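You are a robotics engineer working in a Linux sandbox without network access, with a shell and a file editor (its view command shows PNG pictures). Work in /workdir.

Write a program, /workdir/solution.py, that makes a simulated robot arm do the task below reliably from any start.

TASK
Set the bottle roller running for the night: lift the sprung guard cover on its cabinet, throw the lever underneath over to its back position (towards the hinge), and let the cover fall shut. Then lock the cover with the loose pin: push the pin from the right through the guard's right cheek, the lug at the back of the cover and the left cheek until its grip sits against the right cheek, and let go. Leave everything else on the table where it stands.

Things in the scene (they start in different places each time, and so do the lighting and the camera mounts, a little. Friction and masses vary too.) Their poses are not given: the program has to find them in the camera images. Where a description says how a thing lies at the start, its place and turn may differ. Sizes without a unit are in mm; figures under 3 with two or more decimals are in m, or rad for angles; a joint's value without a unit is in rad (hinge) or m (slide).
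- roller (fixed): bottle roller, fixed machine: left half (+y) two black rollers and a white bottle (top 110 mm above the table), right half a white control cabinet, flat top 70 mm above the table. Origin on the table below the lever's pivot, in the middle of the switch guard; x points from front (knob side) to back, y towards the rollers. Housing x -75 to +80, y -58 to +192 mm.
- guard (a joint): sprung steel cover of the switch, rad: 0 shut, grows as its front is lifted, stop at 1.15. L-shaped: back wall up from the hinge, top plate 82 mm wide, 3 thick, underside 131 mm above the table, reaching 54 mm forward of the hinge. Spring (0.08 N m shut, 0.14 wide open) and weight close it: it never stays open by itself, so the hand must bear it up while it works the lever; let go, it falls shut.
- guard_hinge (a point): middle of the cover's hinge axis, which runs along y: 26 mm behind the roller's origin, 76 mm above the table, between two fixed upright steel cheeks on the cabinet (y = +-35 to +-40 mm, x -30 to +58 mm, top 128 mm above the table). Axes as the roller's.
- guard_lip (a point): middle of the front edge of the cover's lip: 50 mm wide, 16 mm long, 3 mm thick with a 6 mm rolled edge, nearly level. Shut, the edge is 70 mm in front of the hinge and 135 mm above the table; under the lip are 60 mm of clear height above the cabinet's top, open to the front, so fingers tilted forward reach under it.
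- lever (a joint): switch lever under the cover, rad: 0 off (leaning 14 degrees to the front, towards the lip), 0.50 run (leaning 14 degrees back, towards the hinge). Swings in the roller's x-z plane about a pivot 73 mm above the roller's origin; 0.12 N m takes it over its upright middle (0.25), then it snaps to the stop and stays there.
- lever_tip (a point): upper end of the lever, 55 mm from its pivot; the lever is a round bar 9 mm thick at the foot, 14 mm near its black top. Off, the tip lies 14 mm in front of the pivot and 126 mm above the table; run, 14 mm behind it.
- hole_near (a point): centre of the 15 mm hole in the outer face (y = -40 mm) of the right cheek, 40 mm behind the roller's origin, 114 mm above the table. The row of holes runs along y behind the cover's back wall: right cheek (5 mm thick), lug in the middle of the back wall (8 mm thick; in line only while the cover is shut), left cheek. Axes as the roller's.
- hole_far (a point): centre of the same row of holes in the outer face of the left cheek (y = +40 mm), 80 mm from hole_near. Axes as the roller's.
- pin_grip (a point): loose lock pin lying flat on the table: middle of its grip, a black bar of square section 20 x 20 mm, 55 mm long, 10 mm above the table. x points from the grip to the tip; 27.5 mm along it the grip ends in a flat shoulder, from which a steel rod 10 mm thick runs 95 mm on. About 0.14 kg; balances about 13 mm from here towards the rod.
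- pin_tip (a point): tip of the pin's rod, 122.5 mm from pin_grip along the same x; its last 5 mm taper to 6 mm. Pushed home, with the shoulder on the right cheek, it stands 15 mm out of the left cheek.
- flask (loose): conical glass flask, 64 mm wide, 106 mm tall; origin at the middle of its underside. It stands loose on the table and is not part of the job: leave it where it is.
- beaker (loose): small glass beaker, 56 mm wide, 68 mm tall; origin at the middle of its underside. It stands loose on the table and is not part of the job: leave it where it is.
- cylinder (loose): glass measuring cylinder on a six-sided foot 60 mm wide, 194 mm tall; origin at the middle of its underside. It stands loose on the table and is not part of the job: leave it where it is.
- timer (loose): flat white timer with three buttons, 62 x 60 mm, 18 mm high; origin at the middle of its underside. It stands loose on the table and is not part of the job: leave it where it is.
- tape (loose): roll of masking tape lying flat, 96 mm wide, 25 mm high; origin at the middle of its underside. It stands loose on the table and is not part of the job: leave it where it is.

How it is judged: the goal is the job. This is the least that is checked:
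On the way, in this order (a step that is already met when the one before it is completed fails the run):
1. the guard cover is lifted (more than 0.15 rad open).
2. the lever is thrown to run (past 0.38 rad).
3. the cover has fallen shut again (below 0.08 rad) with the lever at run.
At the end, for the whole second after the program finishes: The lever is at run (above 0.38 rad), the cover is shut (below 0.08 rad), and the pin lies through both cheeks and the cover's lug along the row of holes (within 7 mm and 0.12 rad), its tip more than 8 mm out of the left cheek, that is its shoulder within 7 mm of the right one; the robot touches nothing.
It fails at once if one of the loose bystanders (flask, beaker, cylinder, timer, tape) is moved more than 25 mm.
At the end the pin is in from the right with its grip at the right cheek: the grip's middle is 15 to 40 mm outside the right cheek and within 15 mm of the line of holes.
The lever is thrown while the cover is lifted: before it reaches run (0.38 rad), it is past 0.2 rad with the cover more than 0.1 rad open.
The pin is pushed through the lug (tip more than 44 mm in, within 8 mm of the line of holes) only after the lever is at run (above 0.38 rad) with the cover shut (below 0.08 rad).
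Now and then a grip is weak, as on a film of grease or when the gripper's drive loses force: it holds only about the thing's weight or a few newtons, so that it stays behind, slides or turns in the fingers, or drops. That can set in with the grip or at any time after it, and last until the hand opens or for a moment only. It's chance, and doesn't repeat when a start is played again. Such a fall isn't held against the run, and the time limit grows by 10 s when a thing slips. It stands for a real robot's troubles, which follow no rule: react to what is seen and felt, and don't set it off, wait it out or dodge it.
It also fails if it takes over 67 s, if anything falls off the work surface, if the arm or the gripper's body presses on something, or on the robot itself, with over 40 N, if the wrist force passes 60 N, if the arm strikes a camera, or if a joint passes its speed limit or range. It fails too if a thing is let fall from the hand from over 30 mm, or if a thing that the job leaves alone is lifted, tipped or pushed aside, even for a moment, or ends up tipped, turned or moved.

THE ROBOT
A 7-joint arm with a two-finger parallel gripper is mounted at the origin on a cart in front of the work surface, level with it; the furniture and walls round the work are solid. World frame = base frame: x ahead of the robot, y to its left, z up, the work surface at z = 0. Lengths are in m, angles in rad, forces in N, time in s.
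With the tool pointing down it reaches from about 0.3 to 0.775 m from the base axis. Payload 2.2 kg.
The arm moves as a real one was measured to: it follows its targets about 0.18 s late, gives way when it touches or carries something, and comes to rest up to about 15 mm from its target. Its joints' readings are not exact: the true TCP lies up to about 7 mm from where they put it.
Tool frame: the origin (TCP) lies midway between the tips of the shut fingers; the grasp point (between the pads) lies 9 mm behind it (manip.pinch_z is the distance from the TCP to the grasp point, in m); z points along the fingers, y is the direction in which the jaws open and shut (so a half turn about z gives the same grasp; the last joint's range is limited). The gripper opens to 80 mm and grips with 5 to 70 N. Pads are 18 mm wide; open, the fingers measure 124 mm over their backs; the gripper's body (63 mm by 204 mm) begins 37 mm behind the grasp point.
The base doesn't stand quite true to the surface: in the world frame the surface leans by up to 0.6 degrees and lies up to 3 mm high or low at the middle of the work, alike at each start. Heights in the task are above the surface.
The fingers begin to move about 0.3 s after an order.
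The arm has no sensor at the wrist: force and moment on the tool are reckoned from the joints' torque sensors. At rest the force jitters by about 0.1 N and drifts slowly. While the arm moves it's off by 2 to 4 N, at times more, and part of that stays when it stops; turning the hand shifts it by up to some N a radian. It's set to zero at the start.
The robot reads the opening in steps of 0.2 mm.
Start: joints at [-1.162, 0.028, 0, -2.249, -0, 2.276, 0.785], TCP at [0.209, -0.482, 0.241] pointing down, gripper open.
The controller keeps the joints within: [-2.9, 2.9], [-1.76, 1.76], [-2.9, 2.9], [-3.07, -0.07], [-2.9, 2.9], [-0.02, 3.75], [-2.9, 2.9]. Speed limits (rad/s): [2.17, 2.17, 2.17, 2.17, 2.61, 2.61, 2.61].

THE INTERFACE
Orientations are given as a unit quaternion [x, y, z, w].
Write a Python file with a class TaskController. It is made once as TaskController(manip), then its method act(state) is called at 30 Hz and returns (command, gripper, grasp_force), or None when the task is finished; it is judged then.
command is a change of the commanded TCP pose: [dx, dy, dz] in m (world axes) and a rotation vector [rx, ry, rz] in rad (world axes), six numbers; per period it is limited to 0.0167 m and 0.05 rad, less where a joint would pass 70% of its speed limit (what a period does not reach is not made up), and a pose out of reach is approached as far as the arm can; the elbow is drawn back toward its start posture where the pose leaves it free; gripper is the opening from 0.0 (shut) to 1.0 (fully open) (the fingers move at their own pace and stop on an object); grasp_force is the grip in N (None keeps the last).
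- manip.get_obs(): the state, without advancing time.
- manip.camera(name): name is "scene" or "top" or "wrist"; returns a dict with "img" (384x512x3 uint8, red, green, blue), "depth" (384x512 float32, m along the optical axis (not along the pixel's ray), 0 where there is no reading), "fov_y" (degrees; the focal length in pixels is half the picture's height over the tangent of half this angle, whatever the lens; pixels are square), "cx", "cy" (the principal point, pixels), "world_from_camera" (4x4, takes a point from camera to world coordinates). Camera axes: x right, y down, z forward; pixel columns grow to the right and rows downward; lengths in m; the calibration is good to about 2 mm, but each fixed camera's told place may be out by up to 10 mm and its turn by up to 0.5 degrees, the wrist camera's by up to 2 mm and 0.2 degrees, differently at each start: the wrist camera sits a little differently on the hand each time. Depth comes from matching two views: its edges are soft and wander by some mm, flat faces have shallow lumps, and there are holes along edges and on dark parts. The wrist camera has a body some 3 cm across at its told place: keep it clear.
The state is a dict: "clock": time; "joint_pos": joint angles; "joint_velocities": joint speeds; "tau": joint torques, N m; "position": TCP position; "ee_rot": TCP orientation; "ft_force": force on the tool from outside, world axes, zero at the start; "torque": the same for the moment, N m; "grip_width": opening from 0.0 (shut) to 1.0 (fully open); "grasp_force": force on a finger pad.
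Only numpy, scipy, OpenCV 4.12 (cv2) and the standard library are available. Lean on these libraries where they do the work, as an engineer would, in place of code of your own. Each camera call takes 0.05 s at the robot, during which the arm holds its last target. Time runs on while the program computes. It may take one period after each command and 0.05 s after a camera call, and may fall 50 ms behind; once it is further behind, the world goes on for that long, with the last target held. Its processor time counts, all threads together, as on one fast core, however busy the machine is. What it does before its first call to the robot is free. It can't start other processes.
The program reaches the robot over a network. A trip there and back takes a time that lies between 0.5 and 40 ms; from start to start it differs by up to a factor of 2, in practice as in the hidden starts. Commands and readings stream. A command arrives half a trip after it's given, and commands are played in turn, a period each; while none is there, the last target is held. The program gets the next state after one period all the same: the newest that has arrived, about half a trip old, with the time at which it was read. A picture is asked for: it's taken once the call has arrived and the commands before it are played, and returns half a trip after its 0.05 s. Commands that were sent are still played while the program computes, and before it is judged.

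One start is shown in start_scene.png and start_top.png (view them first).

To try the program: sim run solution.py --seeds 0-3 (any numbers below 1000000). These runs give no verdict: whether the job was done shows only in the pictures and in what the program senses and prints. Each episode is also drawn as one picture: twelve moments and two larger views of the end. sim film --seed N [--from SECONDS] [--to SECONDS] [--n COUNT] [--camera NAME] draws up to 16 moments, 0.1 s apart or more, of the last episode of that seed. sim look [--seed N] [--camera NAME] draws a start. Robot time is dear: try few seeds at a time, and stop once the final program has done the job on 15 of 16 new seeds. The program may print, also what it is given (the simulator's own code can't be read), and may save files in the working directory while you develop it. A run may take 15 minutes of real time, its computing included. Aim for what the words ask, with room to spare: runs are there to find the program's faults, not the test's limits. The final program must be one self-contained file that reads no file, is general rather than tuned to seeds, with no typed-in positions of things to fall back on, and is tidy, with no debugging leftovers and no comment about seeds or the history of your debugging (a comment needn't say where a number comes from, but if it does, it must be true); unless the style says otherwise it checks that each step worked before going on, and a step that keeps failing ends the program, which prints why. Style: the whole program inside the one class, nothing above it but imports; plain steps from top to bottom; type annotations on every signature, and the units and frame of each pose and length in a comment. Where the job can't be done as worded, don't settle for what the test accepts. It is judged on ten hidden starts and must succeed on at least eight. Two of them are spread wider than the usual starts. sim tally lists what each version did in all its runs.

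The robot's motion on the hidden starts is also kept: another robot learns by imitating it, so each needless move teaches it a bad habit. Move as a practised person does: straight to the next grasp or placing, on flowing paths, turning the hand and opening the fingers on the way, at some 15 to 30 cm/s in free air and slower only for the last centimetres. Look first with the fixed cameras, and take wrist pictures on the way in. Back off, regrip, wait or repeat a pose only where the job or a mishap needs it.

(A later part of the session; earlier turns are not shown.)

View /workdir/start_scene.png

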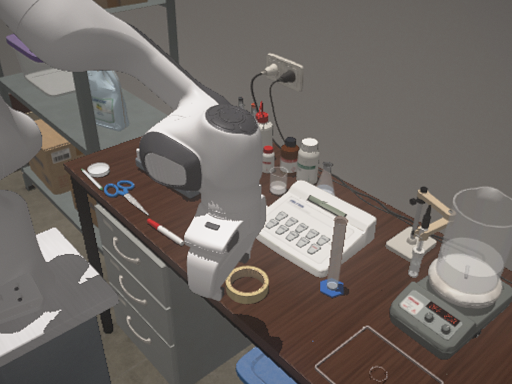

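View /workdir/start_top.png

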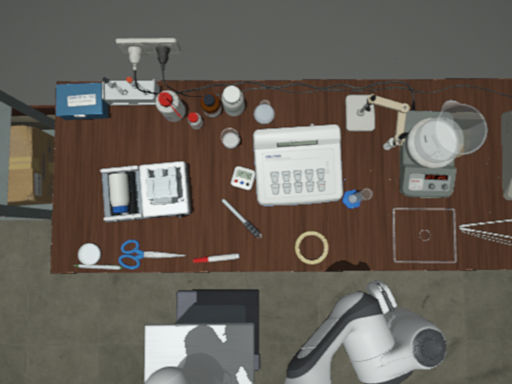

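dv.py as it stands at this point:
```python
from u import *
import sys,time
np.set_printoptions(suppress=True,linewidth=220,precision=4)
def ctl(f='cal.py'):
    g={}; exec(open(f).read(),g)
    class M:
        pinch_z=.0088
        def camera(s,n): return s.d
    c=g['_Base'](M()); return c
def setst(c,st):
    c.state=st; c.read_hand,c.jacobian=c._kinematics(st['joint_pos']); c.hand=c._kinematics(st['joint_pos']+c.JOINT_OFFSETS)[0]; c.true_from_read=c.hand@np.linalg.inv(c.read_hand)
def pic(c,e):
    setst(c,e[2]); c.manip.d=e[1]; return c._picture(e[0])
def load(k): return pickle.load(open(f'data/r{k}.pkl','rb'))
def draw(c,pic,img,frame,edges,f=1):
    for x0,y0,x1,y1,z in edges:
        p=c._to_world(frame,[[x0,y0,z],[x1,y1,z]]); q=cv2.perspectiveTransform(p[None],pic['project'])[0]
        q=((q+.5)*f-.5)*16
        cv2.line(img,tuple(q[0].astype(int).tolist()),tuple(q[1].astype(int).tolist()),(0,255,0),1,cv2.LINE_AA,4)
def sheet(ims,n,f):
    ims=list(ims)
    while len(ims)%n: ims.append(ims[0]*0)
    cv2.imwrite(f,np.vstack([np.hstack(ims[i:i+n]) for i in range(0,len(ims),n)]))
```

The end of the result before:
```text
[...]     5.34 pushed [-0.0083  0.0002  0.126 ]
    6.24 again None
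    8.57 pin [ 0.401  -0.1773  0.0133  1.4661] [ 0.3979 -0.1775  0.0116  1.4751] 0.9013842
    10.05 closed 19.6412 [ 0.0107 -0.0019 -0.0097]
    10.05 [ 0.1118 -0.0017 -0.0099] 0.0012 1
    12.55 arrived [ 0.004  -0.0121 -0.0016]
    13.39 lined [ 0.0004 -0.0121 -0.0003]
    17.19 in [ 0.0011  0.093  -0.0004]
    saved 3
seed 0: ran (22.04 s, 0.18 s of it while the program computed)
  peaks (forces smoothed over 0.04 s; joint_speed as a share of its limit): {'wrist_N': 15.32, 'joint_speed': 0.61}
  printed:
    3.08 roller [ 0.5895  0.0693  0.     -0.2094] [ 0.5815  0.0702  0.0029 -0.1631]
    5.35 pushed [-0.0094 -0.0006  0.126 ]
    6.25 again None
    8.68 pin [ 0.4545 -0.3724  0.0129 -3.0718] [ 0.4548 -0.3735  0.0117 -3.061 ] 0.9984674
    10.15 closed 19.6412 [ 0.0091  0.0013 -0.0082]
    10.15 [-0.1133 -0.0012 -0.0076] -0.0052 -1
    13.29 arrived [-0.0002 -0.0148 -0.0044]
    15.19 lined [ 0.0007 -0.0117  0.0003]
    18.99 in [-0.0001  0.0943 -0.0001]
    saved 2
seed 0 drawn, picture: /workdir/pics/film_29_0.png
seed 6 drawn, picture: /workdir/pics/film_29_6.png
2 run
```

View /workdir/pics/film_29_6.png

```bash
cd /workdir; cat > tr.py <<'E'
from dv import *
c=ctl('dev.py'); k=int(sys.argv[1]); d=load(k); r=d['vars']['roller']; a,b,n=float(sys.argv[2]),float(sys.argv[3]),int(sys.argv[4])
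Rr=R.from_euler('z',r[3]).as_matrix()
for l in d['log'][::n]:
    t=l['st']['clock']
    if a<t<b:
        e=c._change(c._matrix(l['plan']),l['hand'])
        print('%.2f'%t,(c._to_frame(r,l['hand'][:3,3])*1e3).round(1),'err',(e[:3]@Rr*1e3).round(1),(e[3:]@Rr*1e3).round(0),'trim',(l['trim'][:3]@Rr*1e3).round(1),(l['trim'][3:]@Rr*1e3).round(0),'F',(l['st']['ft_force']@Rr).round(1),round(l['st']['grip_width']*80,1),round(l['st']['grasp_force']))
E
cat > sh.py <<'E'
from dv import *
ims=[]
for k in sys.argv[1:]:
    ims+=[cv2.putText(e[1]['img'][...,::-1].copy(),'%s %.1f'%(k,e[2]['clock']),(5,20),0,.7,(0,255,255),2) for e in load(int(k))['pics'][2:] if e[0]=='wrist']
sheet(ims,5 if len(ims)>20 else 4,'a.png')
E
python3 tr.py 3 2.5 21 3; python3 sh.py 3 2;  sim film --seed 6 --from 3.5 --to 6.8 --n 12
```

View /workdir/a.png

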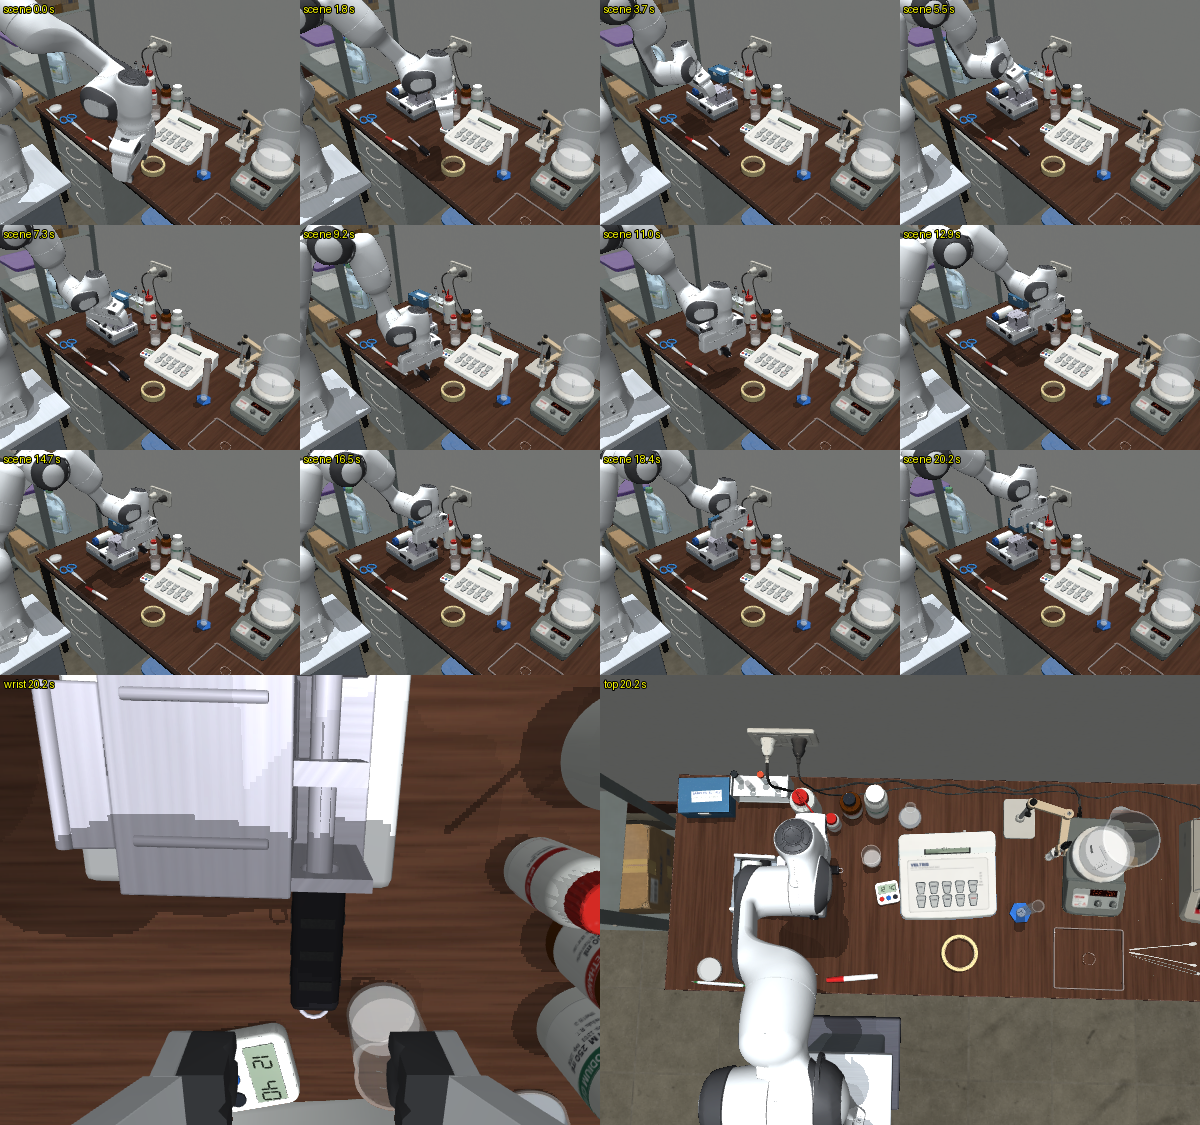

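```text
2.54 [ -82.7 -160.7  142.6] err [  6.  -57.8  -3.8] [ 19.  53. -86.] trim [-1.   2.7  0.6] [-4. -5.  3.] F [-3.3  0.5  1. ] 1.9 0
2.64 [ -82.1 -132.5  142.7] err [  4.4 -57.5  -2.5] [ 13.  53. -86.] trim [-1.3  2.7  0.7] [-4. -5.  3.] F [-2.   0.1 -1.1] 1.9 0
2.74 [ -81.3 -104.7  142.5] err [  3.  -57.5  -1.5] [  7.  52. -85.] trim [-1.4  2.7  0.8] [-3. -5.  3.] F [-4.2 -2.9 -0.7] 1.9 0
2.84 [-80.6 -77.2 142.3] err [  1.9 -54.6  -0.6] [  1.  49. -80.] trim [-1.5  2.8  0.8] [-3. -5.  3.] F [-4.9 -1.1 -0.1] 1.9 0
2.94 [-80.3 -49.9 143.2] err [  0.9 -43.9   1.1] [ -7.  39. -62.] trim [-1.6  3.   0.8] [-2. -6.  3.] F [-4.8 -1.7 -1.8] 1.9 0
3.04 [-80.7 -24.2 144.6] err [ -0.1 -25.6   2.8] [-12.  25. -35.] trim [-1.7  3.2  0.5] [-0. -7.  3.] F [-4.6  0.6 -0.5] 1.9 0
3.21 [-82.8   2.8 145.2] err [-2.7  0.3  4.2] [-12.   7.  -1.] trim [-1.2  2.2 -0.5] [ 4. -8.  1.] F [-4.7  0.4  0. ] 1.9 0
3.31 [-83.    6.7 144.6] err [-5.1  4.5  6.8] [-9.  3. -3.] trim [-0.3  0.1 -1.7] [  8. -10.  -2.] F [-3.4 -2.  -1.2] 1.9 0
3.41 [-81.8   4.  143. ] err [-8.7  2.4 11.7] [ -4.   0. -22.] trim [ 0.6 -1.  -2.8] [  9. -10.  -1.] F [-3.9 -1.  -0.7] 1.9 0
3.51 [-80.9  -0.3 139.2] err [-13.5  -1.3  16.2] [  0.  -2. -39.] trim [ 1.7 -0.7 -3.7] [ 9. -9.  2.] F [-4.4 -0.7  0.3] 1.9 0
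3.61 [-79.2  -2.6 133.4] err [-16.5  -3.   18. ] [  1.  -2. -42.] trim [ 3.2  0.2 -4.4] [ 8. -8.  6.] F [-6.5 -3.2 -0.3] 1.9 0
3.71 [-74.9  -2.4 126.1] err [-14.5  -2.5  16. ] [  2.  -1. -34.] trim [ 5.1  1.2 -5.4] [ 7. -7. 10.] F [-6.9 -0.3 -0. ] 1.9 0
3.81 [-69.2  -1.  118. ] err [-9.2 -1.  10.2] [  5.   2. -24.] trim [ 7.3  1.7 -6.5] [ 6. -7. 16.] F [-4.3 -1.9 -0.7] 1.9 0
3.91 [-63.7   0.5 110. ] err [-3.9  0.5  2.9] [  7.   5. -17.] trim [ 8.7  1.8 -6.8] [ 3. -8. 21.] F [-5.3  0.7 -1.9] 1.9 0
4.01 [-59.8   1.4 103.8] err [-1.4  1.4 -4.1] [  8.   7. -12.] trim [ 8.9  1.4 -5.5] [ -0. -10.  26.] F [-5.9 -1.  -1.3] 1.9 0
4.11 [-57.6   1.5 101.1] err [-2.7  1.5 -8.8] [ 6.  6. -5.] trim [ 8.4  0.7 -3.1] [ -3. -13.  29.] F [-5.2 -1.2 -0. ] 1.9 0
4.21 [-55.8   1.4 102. ] err [ -5.3   1.4 -10.3] [2. 3. 3.] trim [ 7.8  0.2 -0.6] [ -4. -14.  28.] F [-5.  -1.5 -0.7] 1.9 0
4.31 [-52.4   1.1 104.4] err [ -6.1   1.1 -10.4] [ 1. -3.  9.] trim [ 7.3 -0.2  1.6] [ -4. -13.  25.] F [-6.1 -1.1 -1.3] 1.9 0
4.41 [-47.5  -0.  107.8] err [-5.7 -0.  -9.4] [  3. -10.   8.] trim [ 6.5 -0.3  3.4] [ -5. -10.  21.] F [-5.7 -1.3 -1.8] 1.9 0
4.51 [-44.6  -0.1 111. ] err [-7.2 -0.1 -8.2] [ 4. -8.  4.] trim [ 5.9 -0.3  4.9] [-6. -7. 19.] F [-6.4 -3.7 -2.9] 1.9 0
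4.61 [-41.9  -0.2 114.2] err [-9.1 -0.2 -5.7] [ 1. -3.  1.] trim [ 6.  -0.2  6. ] [-6. -5. 18.] F [-8.4 -3.3 -1. ] 1.9 1
4.71 [-38.   -0.4 117.8] err [-10.2  -0.4  -2.2] [-1. -1. -1.] trim [ 6.3 -0.1  6.5] [-6. -4. 17.] F [-9.5 -2.  -1.1] 1.9 1
4.81 [-33.6  -0.7 121.4] err [-10.8  -0.7   1.4] [-2. -2. -1.] trim [6.9 0.1 6.1] [-5. -4. 17.] F [-10.5  -0.4   0.7] 1.9 2
4.91 [-29.2  -0.9 124.7] err [-11.4  -0.9   4.7] [-3. -5. -1.] trim [7.5 0.4 4.7] [-4. -2. 17.] F [-9.4 -0.4  0.6] 1.9 1
5.01 [-25.2  -1.  127.4] err [-12.3  -1.    7.4] [-4. -6. -1.] trim [8.3 0.7 2.3] [-3. -0. 17.] F [-10.7  -1.6   0.2] 1.9 1
5.11 [-20.8  -0.7 128.2] err [-11.5  -0.7   8.2] [-4. -5. -2.] trim [ 9.5  1.  -0.5] [-2.  2. 17.] F [-9.1 -1.8  0.5] 1.9 1
5.21 [-15.7  -0.  126.7] err [-7.6 -0.   6.7] [-2. -3. -1.] trim [10.8  1.1 -3.2] [-1.  3. 17.] F [-9.4 -2.   1.6] 1.9 1
5.31 [-10.    0.4 125.3] err [-2.   0.4  5.3] [ 0. -4. -1.] trim [11.4  0.9 -5.3] [-1.  4. 18.] F [-11.9  -1.1   6.4] 1.9 4
5.47 [ -4.8   0.1 126.4] err [4.2 0.1 6.4] [-1. -8. -0.] trim [10.4  0.9 -7.8] [-1.  7. 18.] F [-10.4  -1.6   8.8] 1.9 5
5.58 [ -3.9   0.  126.5] err [11.1  0.   6.3] [-1. -9.  0.] trim [  8.7   0.8 -10.2] [-0. 10. 18.] F [-9.9 -2.7  9.7] 1.9 5
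5.67 [ -3.9   0.1 126.4] err [22.1  0.1  5.8] [-2. -8. -0.] trim [  6.3   0.8 -11.5] [ 0. 12. 17.] F [-9.7 -2.7 12.4] 1.9 6
5.78 [ -4.1   0.1 126.2] err [33.9  0.1  5.2] [-4. -8. -0.] trim [  3.    0.7 -11.9] [ 1. 13. 15.] F [-9.9 -2.7 14.4] 1.9 8
5.88 [ -8.2   0.2 125.4] err [41.8  0.2  4.1] [-6. -9.  3.] trim [ -1.2   0.6 -11.8] [ 2. 13. 14.] F [-7.4 -1.7 14. ] 1.9 8
5.97 [-18.7   0.8 122.4] err [42.7  0.8  0.7] [-6. -7.  8.] trim [ -5.2   0.4 -11.1] [ 3. 13. 11.] F [-1.1  0.2  7.2] 1.9 4
6.08 [-33.7   1.  114.8] err [34.7  1.  -7.2] [-6.  4. 13.] trim [-9.4  0.2 -9.4] [ 4. 13.  8.] F [-4.4 -1.8  1.2] 1.9 0
6.17 [-53.7   0.8 104.5] err [ 16.3   0.8 -17.5] [-7. 24. 18.] trim [-12.6  -0.1  -4.6] [6. 6. 2.] F [-5.2 -1.4 -3.4] 1.9 0
6.34 [-72.5   0.3 106.5] err [ -2.4   0.6 -15.5] [-3. 21. 12.] trim [-12.8  -0.3   2.4] [ 8. -4. -4.] F [-5.4 -1.1 -2.6] 1.9 0
6.44 [-74.7  -0.1 116. ] err [-3.1  3.7 -6. ] [ -1.   2. -12.] trim [-10.9  -0.4   6. ] [ 8. -8. -8.] F [-7.1 -2.5 -0.6] 1.9 0
6.54 [-73.4  -0.2 124.6] err [ 1.4 10.9  2.5] [  3. -22. -61.] trim [-9.4 -0.7  5.7] [ 8. -7. -8.] F [-6.9 -1.3 -1.5] 1.9 0
6.64 [-73.2  -1.4 127.3] err [ 4.8 17.3  5. ] [   9.  -31. -103.] trim [-8.4 -1.5  4.2] [ 6. -3. -2.] F [-5.9  0.  -1.8] 2.4 0
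6.74 [-75.4  -5.4 125.1] err [ 6.  21.2  2.7] [  14.  -27. -122.] trim [-7.6 -2.7  3. ] [ 4. -0.  5.] F [-5.   0.6  0.3] 9.7 0
6.84 [-78.2 -13.4 122.3] err [ 6.8 21.6 -0.2] [  16.  -22. -131.] trim [-6.8 -3.7  2.6] [ 1.  1. 12.] F [-3.7 -0.9 -1.9] 19.2 0
6.94 [-80.4 -23.7 120.1] err [ 8.6 20.6 -2.5] [  17.  -21. -137.] trim [-6.3 -4.2  2.5] [-1.  1. 18.] F [-4.8  0.4 -0.6] 29.1 0
7.04 [-82.7 -34.4 118.9] err [10.8 20.5 -3.8] [  17.  -22. -146.] trim [-5.9 -4.2  2.6] [-3.  1. 22.] F [-8.2 -0.  -1.1] 37.8 0
7.14 [-85.7 -44.7 118.7] err [13.  22.3 -4.1] [  18.  -25. -160.] trim [-5.6 -4.   2.7] [-3.  1. 24.] F [-6.  -2.  -0.4] 39.8 0
7.24 [-89.6 -55.1 119.2] err [15.2 26.3 -3.8] [  20.  -29. -181.] trim [-5.3 -3.7  2.7] [-4.  1. 24.] F [-5.8 -0.8 -0.2] 40.0 0
7.34 [-94.4 -66.6 119.8] err [17.8 31.9 -3.4] [  23.  -34. -211.] trim [-4.9 -3.4  2.5] [-3.  1. 24.] F [-7.  -3.4 -0.9] 40.0 0
7.44 [-100.1  -80.1  120.3] err [20.6 38.5 -3.2] [  28.  -39. -246.] trim [-4.4 -3.2  2.2] [-3.  1. 23.] F [-6.2 -2.5 -1.1] 40.0 0
7.54 [-107.1  -95.6  120.5] err [22.7 44.2 -3.3] [  34.  -40. -274.] trim [-4. -3.  2.] [-3.  1. 21.] F [-5.3 -2.7 -1. ] 40.0 0
7.64 [-115.5 -114.   120.5] err [23.4 46.9 -3.5] [  42.  -39. -294.] trim [-3.6 -2.9  1.8] [-3.  1. 21.] F [-6.2 -2.7 -0.4] 40.0 0
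7.74 [-124.6 -134.5  120.7] err [23.3 47.6 -3.5] [  52.  -36. -306.] trim [-3.3 -2.8  1.6] [-3.  1. 20.] F [-5.9 -3.3 -1.4] 40.0 0
7.84 [-134.  -156.1  121. ] err [23.  47.1 -3.5] [  56.  -32. -310.] trim [-3.  -2.7  1.4] [-3.  1. 20.] F [-8.3 -3.8  0.4] 40.0 0
7.94 [-143.3 -177.8  121.2] err [21.9 44.6 -3.5] [  56.  -27. -300.] trim [-2.8 -2.6  1.3] [-3.  2. 20.] F [-7.2 -4.8  0.9] 40.0 0
8.04 [-152.1 -199.1  121.5] err [18.9 36.9 -3.2] [  47.  -20. -256.] trim [-2.7 -2.7  1.2] [-3.  2. 21.] F [-8.7 -6.7 -1.2] 40.0 0
8.14 [-159.8 -218.7  121.6] err [13.9 23.8 -0. ] [  31.  -13. -182.] trim [-2.9 -2.9  1.3] [-3.  2. 26.] F [-7.8 -8.6 -0.4] 40.0 0
8.24 [-165.7 -234.1  121.6] err [8.6 9.7 8.8] [  15.   -9. -102.] trim [-3.6 -3.1  1.6] [-4.  4. 34.] F [-6.  -6.2 -1.6] 40.0 0
8.34 [-169.8 -243.2  121.3] err [ 4.5  0.5 23.5] [  4.  -4. -43.] trim [-4.2 -2.6  1.1] [-4.  4. 39.] F [-7.9 -6.1  1.1] 40.0 0
8.44 [-173.2 -245.6  118.6] err [ 1.1 -1.9 39.2] [ -1.   2. -10.] trim [-3.9 -1.9 -0.3] [-3.  4. 36.] F [-6.8 -7.   2.1] 40.0 0
8.54 [-174.9 -245.   109.6] err [-0.6 -1.3 47.9] [-4.  3.  4.] trim [-3.4 -1.5 -2.2] [-2.  3. 32.] F [-6.1 -6.8  2.2] 40.0 0
8.72 [-177.3 -244.3   78.7] err [-3.  -0.6 30.7] [-2.  2. 18.] trim [-2.6 -1.2 -5.1] [-2.  2. 26.] F [-5.4 -7.3  0.7] 40.0 0
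8.82 [-180.2 -243.5   61.6] err [-5.6  0.3 23.5] [ 2.  5. 19.] trim [-1.3 -1.1 -6.7] [-2.  1. 19.] F [-7.2 -6.5  1.7] 40.0 0
8.92 [-182.  -242.6   47.3] err [-6.9  1.2 17.3] [ 5.  4. 18.] trim [ 0.6 -1.2 -7.2] [-3. -0. 13.] F [-7.4 -7.1 -0.6] 40.0 0
9.02 [-181.9 -241.9   36.1] err [-6.   1.9 14. ] [ 5.  3. 13.] trim [ 2.4 -1.6 -6.8] [-4. -1.  8.] F [-5.9 -6.8  0.4] 40.0 0
9.12 [-180.1 -241.7   27.9] err [-3.6  2.2 13.8] [5. 2. 8.] trim [ 3.7 -2.  -6.3] [-5. -1.  4.] F [-6.  -7.3 -1. ] 40.0 0
9.22 [-178.3 -241.9   21.4] err [-1.2  2.  14.4] [4. 1. 4.] trim [ 4.3 -2.4 -6.1] [-6. -2.  1.] F [-6.8 -9.6 -0.8] 40.0 0
9.32 [-177.4 -242.4   15.1] err [ 0.1  1.5 12.2] [ 3. -0.  2.] trim [ 4.5 -2.8 -6.5] [-6. -2. -0.] F [-6.6 -8.5  0.3] 40.0 0
9.42 [-177.6 -242.9    8.5] err [-0.1  0.9  6.6] [2. 0. 1.] trim [ 4.6 -3.1 -7.2] [-7. -2. -1.] F [-5.5 -9.   0.5] 40.0 0
9.52 [-178.3 -243.3    2.4] err [-0.8  0.5  0.6] [2. 1. 0.] trim [ 4.8 -3.4 -7. ] [-8. -2. -2.] F [-6.6 -8.4  1.2] 40.0 0
9.62 [-178.5 -243.6   -1.4] err [-1.   0.3 -3.3] [ 2.  2. -0.] trim [ 5.3 -3.5 -5.9] [-8. -3. -2.] F [-5.8 -7.4  1.3] 40.0 0
9.72 [-177.9 -243.8   -2.3] err [-0.4  0.1 -4.1] [1. 2. 0.] trim [ 5.5 -3.6 -4.2] [-9. -4. -2.] F [-6.1 -7.3  0.3] 40.0 0
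9.82 [-176.5 -244.1   -1.7] err [ 1.  -0.2 -3.6] [-0. -0.  1.] trim [ 5.3 -3.5 -2.7] [-9. -4. -2.] F [-7.1 -7.1  0. ] 39.5 0
9.92 [-175.7 -244.2   -1.4] err [ 1.9 -0.3 -3.2] [-1. -1.  2.] trim [ 4.6 -3.4 -1.4] [-9. -3. -3.] F [-7.5 -6.5 -0.4] 32.3 0
10.02 [-175.6 -244.3   -1.4] err [ 1.9 -0.4 -3.2] [-1. -1.  2.] trim [ 3.9 -3.3 -0.1] [-9. -3. -3.] F [-7.9 -5.7 -0.5] 22.8 0
10.18 [-175.7 -244.5   -1.4] err [ 1.9 -0.6 -4.3] [-1. -1.  2.] trim [ 3.1 -3.   1.2] [-8. -2. -4.] F [-7.7 -4.8  0.4] 19.6 50
10.28 [-175.7 -244.5   -1.3] err [  1.9  -0.6 -11.4] [-1. -1.  2.] trim [ 2.4 -2.8  2.5] [-8. -2. -4.] F [-7.8 -5.  -0.5] 19.6 50
10.38 [-175.3 -244.7   -0.8] err [  2.2  -0.8 -27.3] [-2. -2.  1.] trim [ 1.7 -2.4  3.8] [-7. -1. -5.] F [-8.5 -6.3 -1.6] 19.6 50
10.48 [-174.1 -245.5    3.1] err [  3.5  -1.6 -47.9] [-3. -3.  1.] trim [ 1.1 -1.9  4.7] [-6. -1. -4.] F [-6.1 -5.4 -1.6] 19.6 50
10.58 [-171.8 -247.3   14.1] err [  5.8  -3.4 -64.8] [-5. -0.  1.] trim [ 0.6 -1.5  5.4] [-4. -0. -4.] F [-8.1 -6.4 -2.9] 19.6 50
10.75 [-165.7 -250.7   52.3] err [ 11.6  -7.  -54.1] [-10.   4.  -3.] trim [-0.3 -0.8  6.5] [-3. -1. -3.] F [-8.  -9.1 -2.2] 19.6 50
10.85 [-163.6 -250.9   78.7] err [  9.2  -8.3 -50. ] [-13.   1.  -9.] trim [-1.6  0.1  7.5] [-1. -1. -2.] F [-5.8 -7.9 -0.3] 19.6 50
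10.95 [-164.5 -249.7  102.5] err [ -4.5 -10.4 -39.2] [-13.   2. -20.] trim [-2.6  0.8  7.9] [ 0. -1. -0.] F [-8.8 -7.2 -2.8] 19.6 50
11.05 [-164.3 -247.6  125. ] err [-25.7 -13.9 -20.3] [-14.   3. -30.] trim [-2.9  1.4  7.7] [ 2. -1.  1.] F [-6.5 -8.8 -1.9] 19.6 50
11.15 [-161.  -242.7  142.4] err [-48.8 -16.   -1.7] [-16.  -2. -34.] trim [-2.   1.7  6.6] [ 3. -1.  3.] F [-7.5 -6.5 -1. ] 19.6 50
11.25 [-149.3 -235.7  152.6] err [-64.1 -16.   10.2] [-18.  -9. -24.] trim [-0.7  1.7  5.1] [ 3. -0.  3.] F [-6.9 -7.1 -0.6] 19.6 50
11.35 [-129.9 -227.3  157.6] err [-71.7 -14.8  17. ] [-18. -16. -14.] trim [0.7 1.6 3.6] [4. 0. 2.] F [-7.3 -9.2 -0. ] 19.6 50
11.45 [-104.9 -218.6  158.1] err [-73.8 -13.1  19.2] [-15. -21. -11.] trim [2.  1.4 2.1] [4. 1. 1.] F [-7.2 -6.7  0. ] 19.6 50
11.55 [ -77.1 -210.1  155.1] err [-72.8 -11.7  18. ] [ -7. -21. -12.] trim [3.1 1.2 0.9] [4. 2. 0.] F [-8.  -7.3 -1.9] 19.6 50
11.72 [ -32.7 -197.9  146.4] err [-51.3  -5.9  11.3] [  6. -17.  -8.] trim [ 5.1  0.8 -0.3] [ 3.  4. -0.] F [-6.1 -5.4  0. ] 19.6 50
11.82 [ -12.7 -193.2  140.9] err [-45.9  -6.9   9.2] [ 11. -13.  -9.] trim [ 6.5  0.4 -0.9] [ 2.  5. -1.] F [-8.1 -7.4 -1.3] 19.6 50
11.92 [   7.9 -188.6  137.3] err [-31.4  -7.5  10.7] [ 13. -10.  -4.] trim [ 8.3  0.1 -1.4] [-1.  6. -1.] F [-5.6 -7.6 -0.7] 19.6 50
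12.02 [  25.9 -183.3  133.7] err [-14.1  -7.1  13.3] [14. -8.  2.] trim [ 9.6 -0.3 -2.2] [-4.  8. -2.] F [-6.1 -6.8  0. ] 19.6 50
12.12 [  38.  -177.7  127.9] err [-2.  -6.5 14. ] [14. -6.  4.] trim [ 9.4 -0.9 -3. ] [-7.  9. -4.] F [-7.1 -9.4 -1.5] 19.6 50
12.22 [  42.9 -172.8  119.6] err [ 2.9 -5.7 11. ] [12.  1.  4.] trim [ 8.1 -1.4 -3.3] [-10.   9.  -5.] F [-7.5 -8.1 -1. ] 19.6 50
12.32 [  42.3 -168.9  110.9] err [ 2.3 -4.2  5.5] [10. 12.  3.] trim [ 6.9 -1.9 -2.8] [-13.   6.  -6.] F [-7.6 -8.4  0.4] 19.6 50
12.42 [  42.  -166.   104.9] err [ 2.  -2.1  0.5] [ 7. 16.  2.] trim [ 6.1 -2.3 -1.6] [-15.   0.  -6.] F [-6.5 -7.9 -0.7] 19.6 50
12.52 [  43.4 -164.2  102.5] err [ 3.4 -0.4 -1.8] [ 4. 11.  1.] trim [ 4.9 -2.6 -0.2] [-17.  -5.  -7.] F [-4.8 -9.   0.5] 19.6 50
12.69 [  45.7 -163.9  102.9] err [ 5.7 -0.1 -1.3] [-0.  1.  0.] trim [ 2.9 -2.7  0.6] [-18.  -7.  -7.] F [-6.3 -9.4 -2.1] 19.6 50
12.79 [  45.9 -164.6  103. ] err [ 5.9 -0.7 -1.3] [-1. -0. -0.] trim [ 0.5 -2.5  1.1] [-17.  -7.  -7.] F [-5.8 -9.3 -1.9] 19.6 50
12.89 [  45.3 -165.1  102.5] err [ 5.3 -1.3 -1.8] [-2.  1. -1.] trim [-1.7 -2.1  1.7] [-17.  -7.  -6.] F [-5.5 -7.  -1.7] 19.6 50
12.99 [  44.2 -165.3  101.4] err [ 4.2 -1.4 -2.8] [-3.  3. -1.] trim [-3.5 -1.5  2.7] [-16.  -8.  -6.] F [-5.6 -6.6 -1.8] 19.6 50
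13.09 [  43.1 -164.9  100.8] err [ 3.1 -1.1 -3.5] [-3.  3. -1.] trim [-4.9 -1.   4. ] [-14.  -9.  -5.] F [-5.8 -8.3 -3.2] 19.6 50
13.19 [  42.  -164.4  101.3] err [ 2.  -0.6 -3. ] [-4.  2.  0.] trim [-5.8 -0.7  5.3] [-13. -10.  -5.] F [-5.2 -8.  -3.2] 19.6 50
13.29 [  41.1 -164.   102.9] err [ 1.1 -0.2 -1.4] [-5.  1.  1.] trim [-6.4 -0.6  6.1] [-11. -11.  -6.] F [-5.4 -9.1 -1.9] 19.6 50
13.39 [  40.6 -164.   104.6] err [ 0.6 -0.2  0.4] [-6. -0.  1.] trim [-6.7 -0.5  6.2] [ -9. -11.  -6.] F [-5.3 -8.5 -2.2] 19.6 50
13.56 [  39.8 -164.5  105.8] err [-0.2 -1.4  1.6] [-7. -1.  1.] trim [-6.7 -0.3  5.6] [ -6. -10.  -6.] F [-5.5 -9.4 -2.3] 19.6 50
13.66 [  39.3 -164.7  105.5] err [-0.7 -3.8  1.2] [-7.  0.  0.] trim [-6.4  0.1  5.1] [ -3. -10.  -7.] F [-6.  -9.5 -1.5] 19.6 50
13.76 [  38.9 -164.1  105.1] err [-1.1 -6.7  0.8] [-7.  1.  1.] trim [-6.   0.8  4.7] [ -1. -10.  -7.] F [-5.4 -9.4 -1.4] 19.6 50
13.86 [  38.9 -162.2  104.8] err [-1.1 -8.3  0.5] [-7.  2.  4.] trim [-5.5  1.7  4.4] [  2. -11.  -8.] F [ -5.6 -10.1  -1.1] 19.6 50
13.96 [  39.3 -158.6  104.6] err [-0.7 -8.2  0.3] [-5.  1.  8.] trim [-5.1  2.6  4.2] [  4. -11. -10.] F [-6.5 -9.2 -2.4] 19.6 50
14.06 [  39.8 -153.9  104.4] err [-0.2 -7.   0.2] [-3.  1.  9.] trim [-4.9  3.   4. ] [  5. -11. -13.] F [-6.  -7.8 -1.1] 19.6 50
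14.16 [  40.2 -149.1  104.2] err [ 0.2 -5.7 -0.1] [-1.  0.  7.] trim [-4.9  3.   3.9] [  6. -11. -15.] F [-6.7 -7.6 -0.9] 19.6 50
14.26 [  40.5 -144.9  104. ] err [ 0.5 -5.7 -0.3] [-0.  0.  5.] trim [-4.9  2.6  3.9] [  6. -11. -17.] F [-6.3 -8.  -2.3] 19.6 50
14.36 [  40.6 -141.6  103.7] err [ 0.6 -8.6 -0.6] [-0.  1.  4.] trim [-5.   2.3  4. ] [  6. -11. -18.] F [-4.9 -7.2 -1.8] 19.6 50
14.46 [  40.7 -138.4  103.4] err [  0.7 -13.2  -0.9] [-0.  1.  2.] trim [-5.   2.4  4.1] [  6. -11. -18.] F [-7.1 -7.3 -0.8] 19.6 50
14.56 [  40.9 -133.5  103. ] err [  0.9 -16.3  -1.3] [-0.  1.  1.] trim [-4.9  2.9  4.1] [  6. -10. -18.] F [-7.2 -8.7 -0.2] 19.6 50
14.66 [  41.1 -126.   102.7] err [  1.1 -16.8  -1.6] [-0.  1.  2.] trim [-4.9  3.6  4.3] [  5. -10. -17.] F [-5.9 -9.7 -0.4] 19.6 50
14.76 [  41.3 -116.6  102.5] err [  1.3 -15.5  -1.8] [-0.  2.  3.] trim [-4.9  3.9  4.5] [  5. -10. -16.] F [-5.2 -9.1 -0.3] 19.6 50
14.86 [  41.4 -106.9  102.6] err [  1.4 -13.8  -1.6] [-1.  2.  4.] trim [-5.   3.7  4.6] [  5. -10. -16.] F [-8.  -6.6  1.1] 19.6 50
14.96 [ 41.4 -98.1 103. ] err [  1.4 -12.9  -1.3] [-1.  2.  4.] trim [-5.   3.3  4.7] [  5.  -9. -16.] F [-6.7 -6.9 -1.2] 19.6 50
15.06 [ 41.3 -90.3 103.3] err [  1.3 -13.1  -1. ] [-1.  2.  4.] trim [-5.1  2.8  4.7] [  5.  -9. -16.] F [-6.  -9.3 -0.8] 19.6 50
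15.16 [ 41.2 -83.2 103.5] err [  1.2 -14.   -0.8] [-1.  2.  3.] trim [-5.1  2.6  4.6] [  5.  -9. -16.] F [-6.  -8.1 -0.4] 19.6 50
15.26 [ 41.1 -76.  103.5] err [  1.1 -14.4  -0.8] [-1.  2.  3.] trim [-5.   2.6  4.5] [  5.  -9. -16.] F [-6.1 -7.6 -1.4] 19.6 50
15.36 [ 41.  -68.4 103.4] err [  1.  -11.5  -0.9] [-1.  2.  3.] trim [-5.1  2.8  4.6] [  5.  -9. -16.] F [-5.6 -7.6  0.1] 19.6 50
15.46 [ 40.8 -60.6 103.4] err [ 0.8 -4.7 -0.9] [-1.  2.  3.] trim [-5.3  2.7  4.8] [  5. -10. -17.] F [-5.7 -8.2 -1.9] 19.6 50
15.56 [ 40.7 -59.4 103.5] err [ 0.7 -3.6 -0.8] [-4.  2. -1.] trim [-5.5  3.   5.1] [  6. -10. -17.] F [ -7.  -10.5  -0.8] 19.6 50
15.66 [ 40.7 -59.4 103.5] err [ 0.7 -3.6 -0.8] [-4.  2. -2.] trim [-5.8  4.1  5.4] [  8. -11. -16.] F [ -7.  -10.8  -1. ] 19.6 50
15.76 [ 40.7 -59.3 103.5] err [ 0.7 -3.5 -0.8] [-4.  1. -2.] trim [-6.1  5.5  5.7] [  9. -11. -15.] F [ -6.7 -11.   -1.6] 19.6 50
15.86 [ 40.7 -59.3 103.5] err [ 0.7 -3.5 -0.8] [-4.  0. -1.] trim [-6.4  6.9  6. ] [ 11. -12. -15.] F [ -5.7 -11.8  -2. ] 19.6 50
15.96 [ 40.7 -59.3 103.5] err [ 0.7 -3.5 -0.8] [-5. -0. -1.] trim [-6.6  8.2  6.3] [ 13. -12. -14.] F [ -5.5 -12.6  -2.5] 19.6 50
16.06 [ 40.7 -59.2 103.5] err [ 0.7 -3.4 -0.8] [-5. -1. -2.] trim [-6.9  9.6  6.6] [ 15. -11. -14.] F [ -5.6 -13.1  -2.7] 19.6 50
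16.16 [ 40.6 -59.2 103.6] err [ 0.6 -3.4 -0.7] [-4. -1. -3.] trim [-7.2 11.   6.9] [ 16. -11. -13.] F [ -6.2 -13.8  -1.7] 19.6 50
16.26 [ 40.4 -59.1 103.8] err [ 0.4 -3.3 -0.5] [-4. -1. -4.] trim [-7.4 12.3  7.1] [ 18. -11. -11.] F [ -5.6 -14.7  -1.9] 19.6 50
16.36 [ 40.3 -59.1 104. ] err [ 0.3 -3.3 -0.3] [-3. -1. -5.] trim [-7.5 13.6  7.3] [ 19. -11.  -9.] F [ -6.3 -15.1  -1.7] 19.6 50
16.46 [ 40.2 -59.1 104.1] err [ 0.2 -3.2 -0.2] [-3. -1. -5.] trim [-7.6 14.9  7.3] [ 21. -10.  -7.] F [ -5.6 -16.1  -1.8] 19.6 50
16.56 [ 40.2 -59.  104.1] err [ 0.2 -3.2 -0.2] [-3. -1. -6.] trim [-7.6 16.2  7.4] [ 22. -10.  -5.] F [ -5.6 -16.3  -1.9] 19.6 50
16.66 [ 40.2 -59.  104.1] err [ 0.2 -3.1 -0.2] [-3. -1. -6.] trim [-7.7 17.4  7.5] [ 23. -10.  -3.] F [ -5.4 -16.9  -2.1] 19.6 50
16.76 [ 40.2 -58.9 104.1] err [ 0.2 -3.1 -0.2] [-3. -1. -6.] trim [-7.8 18.   7.6] [25. -9. -0.] F [ -5.2 -17.9  -2.1] 19.6 50
16.86 [ 40.1 -58.9 104.1] err [ 0.1 -3.1 -0.2] [-3. -1. -7.] trim [-7.8 18.   7.6] [26. -9.  3.] F [ -5.5 -18.4  -2.1] 19.6 50
16.96 [ 40.1 -58.9 104.1] err [ 0.1 -3.1 -0.2] [-3. -1. -7.] trim [-7.9 18.   7.7] [27. -9.  5.] F [ -5.4 -18.2  -2.1] 19.6 50
17.06 [ 40.1 -58.9 104.1] err [ 0.1 -3.1 -0.2] [-3. -1. -8.] trim [-8.  18.   7.8] [29. -9.  9.] F [ -5.  -18.3  -2.4] 19.6 50
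17.16 [ 40.1 -58.9 104.1] err [ 0.1 -3.1 -0.2] [-2. -1. -9.] trim [-8.  18.   7.9] [29. -8. 12.] F [ -5.  -18.   -2.4] 19.6 50
17.32 [ 40.1 -58.9 104.1] err [ 0.1 -3.  -0.2] [-2. -1. -9.] trim [-8.1 18.   7.9] [30. -8. 16.] F [ -5.2 -17.9  -2.7] 19.6 50
17.43 [ 40.1 -58.9 104.1] err [ 0.1 -3.  -0.2] [-2. -1. -9.] trim [-8.1 18.   8. ] [31. -8. 20.] F [ -5.  -17.9  -2.7] 19.6 50
17.52 [ 40.1 -58.9 104.1] err [ 0.1 -3.  -0.2] [-2. -1. -9.] trim [-8.2 18.   8.1] [32. -8. 23.] F [ -4.8 -18.2  -2.9] 19.6 50
17.62 [ 40.1 -57.6 104.3] err [ 0.1 -1.7  0. ] [ 1. -1. -6.] trim [-8.2 18.   8.1] [32. -8. 26.] F [-7.  -9.7 -0.9] 21.8 0
17.73 [ 39.8 -51.3 105.6] err [-0.2  4.6  1.3] [ 4. -2.  2.] trim [-8.2 16.7  7.8] [30. -7. 27.] F [ -7.2 -12.2  -0.2] 30.3 0
17.89 [ 39.6 -51.  106.4] err [-0.4  4.9  1.4] [ 4. -2.  5.] trim [-8.1 14.8  7. ] [28. -6. 25.] F [ -5.8 -11.6  -0.8] 35.9 2
17.99 [ 39.5 -51.1 106.4] err [-0.5  5.1 -3.1] [ 4. -2.  4.] trim [-7.9 12.8  6.2] [27. -5. 23.] F [ -6.3 -11.1  -0.8] 35.9 2
18.09 [ 39.6 -51.1 106.5] err [ -0.4   5.7 -13.5] [ 4. -3.  4.] trim [-7.4 10.8  5.9] [24. -4. 21.] F [ -5.9 -10.3  -2.9] 35.9 1
18.19 [ 39.8 -51.2 107.5] err [ -0.2   6.6 -27.9] [ 4. -4.  4.] trim [-6.7  8.8  6.3] [21. -3. 18.] F [-5.8 -8.  -1.9] 35.9 1
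18.29 [ 40.2 -51.2 113.8] err [  0.3   7.7 -39.3] [ 4. -6.  4.] trim [-5.9  6.9  7. ] [18. -2. 15.] F [-6.7 -8.1 -1.1] 35.9 0
18.39 [ 40.4 -51.4 128.1] err [  0.4   8.5 -40.5] [ 3. -8.  3.] trim [-5.2  5.2  7.7] [15. -1. 13.] F [-5.9 -7.  -0.4] 35.9 0
18.49 [ 39.8 -52.3 148.2] err [ -0.1   8.2 -30.8] [ 1. -9.  3.] trim [-4.6  3.5  8.4] [13.  1. 11.] F [-6.7 -7.4 -0.4] 35.9 0
18.59 [ 38.8 -54.4 168.8] err [ -1.2   6.4 -14.7] [ -1. -11.   0.] trim [-4.1  1.9  8.4] [12.  3. 10.] F [-6.8 -7.8 -0. ] 35.9 0
18.69 [ 37.7 -57.  184.8] err [-2.2  3.9  0.5] [ -4. -11.  -4.] trim [-3.3  0.4  6.7] [13.  7. 10.] F [-5.1 -6.9  1.1] 35.9 0
picture: /workdir/pics/part_0_6.png
```

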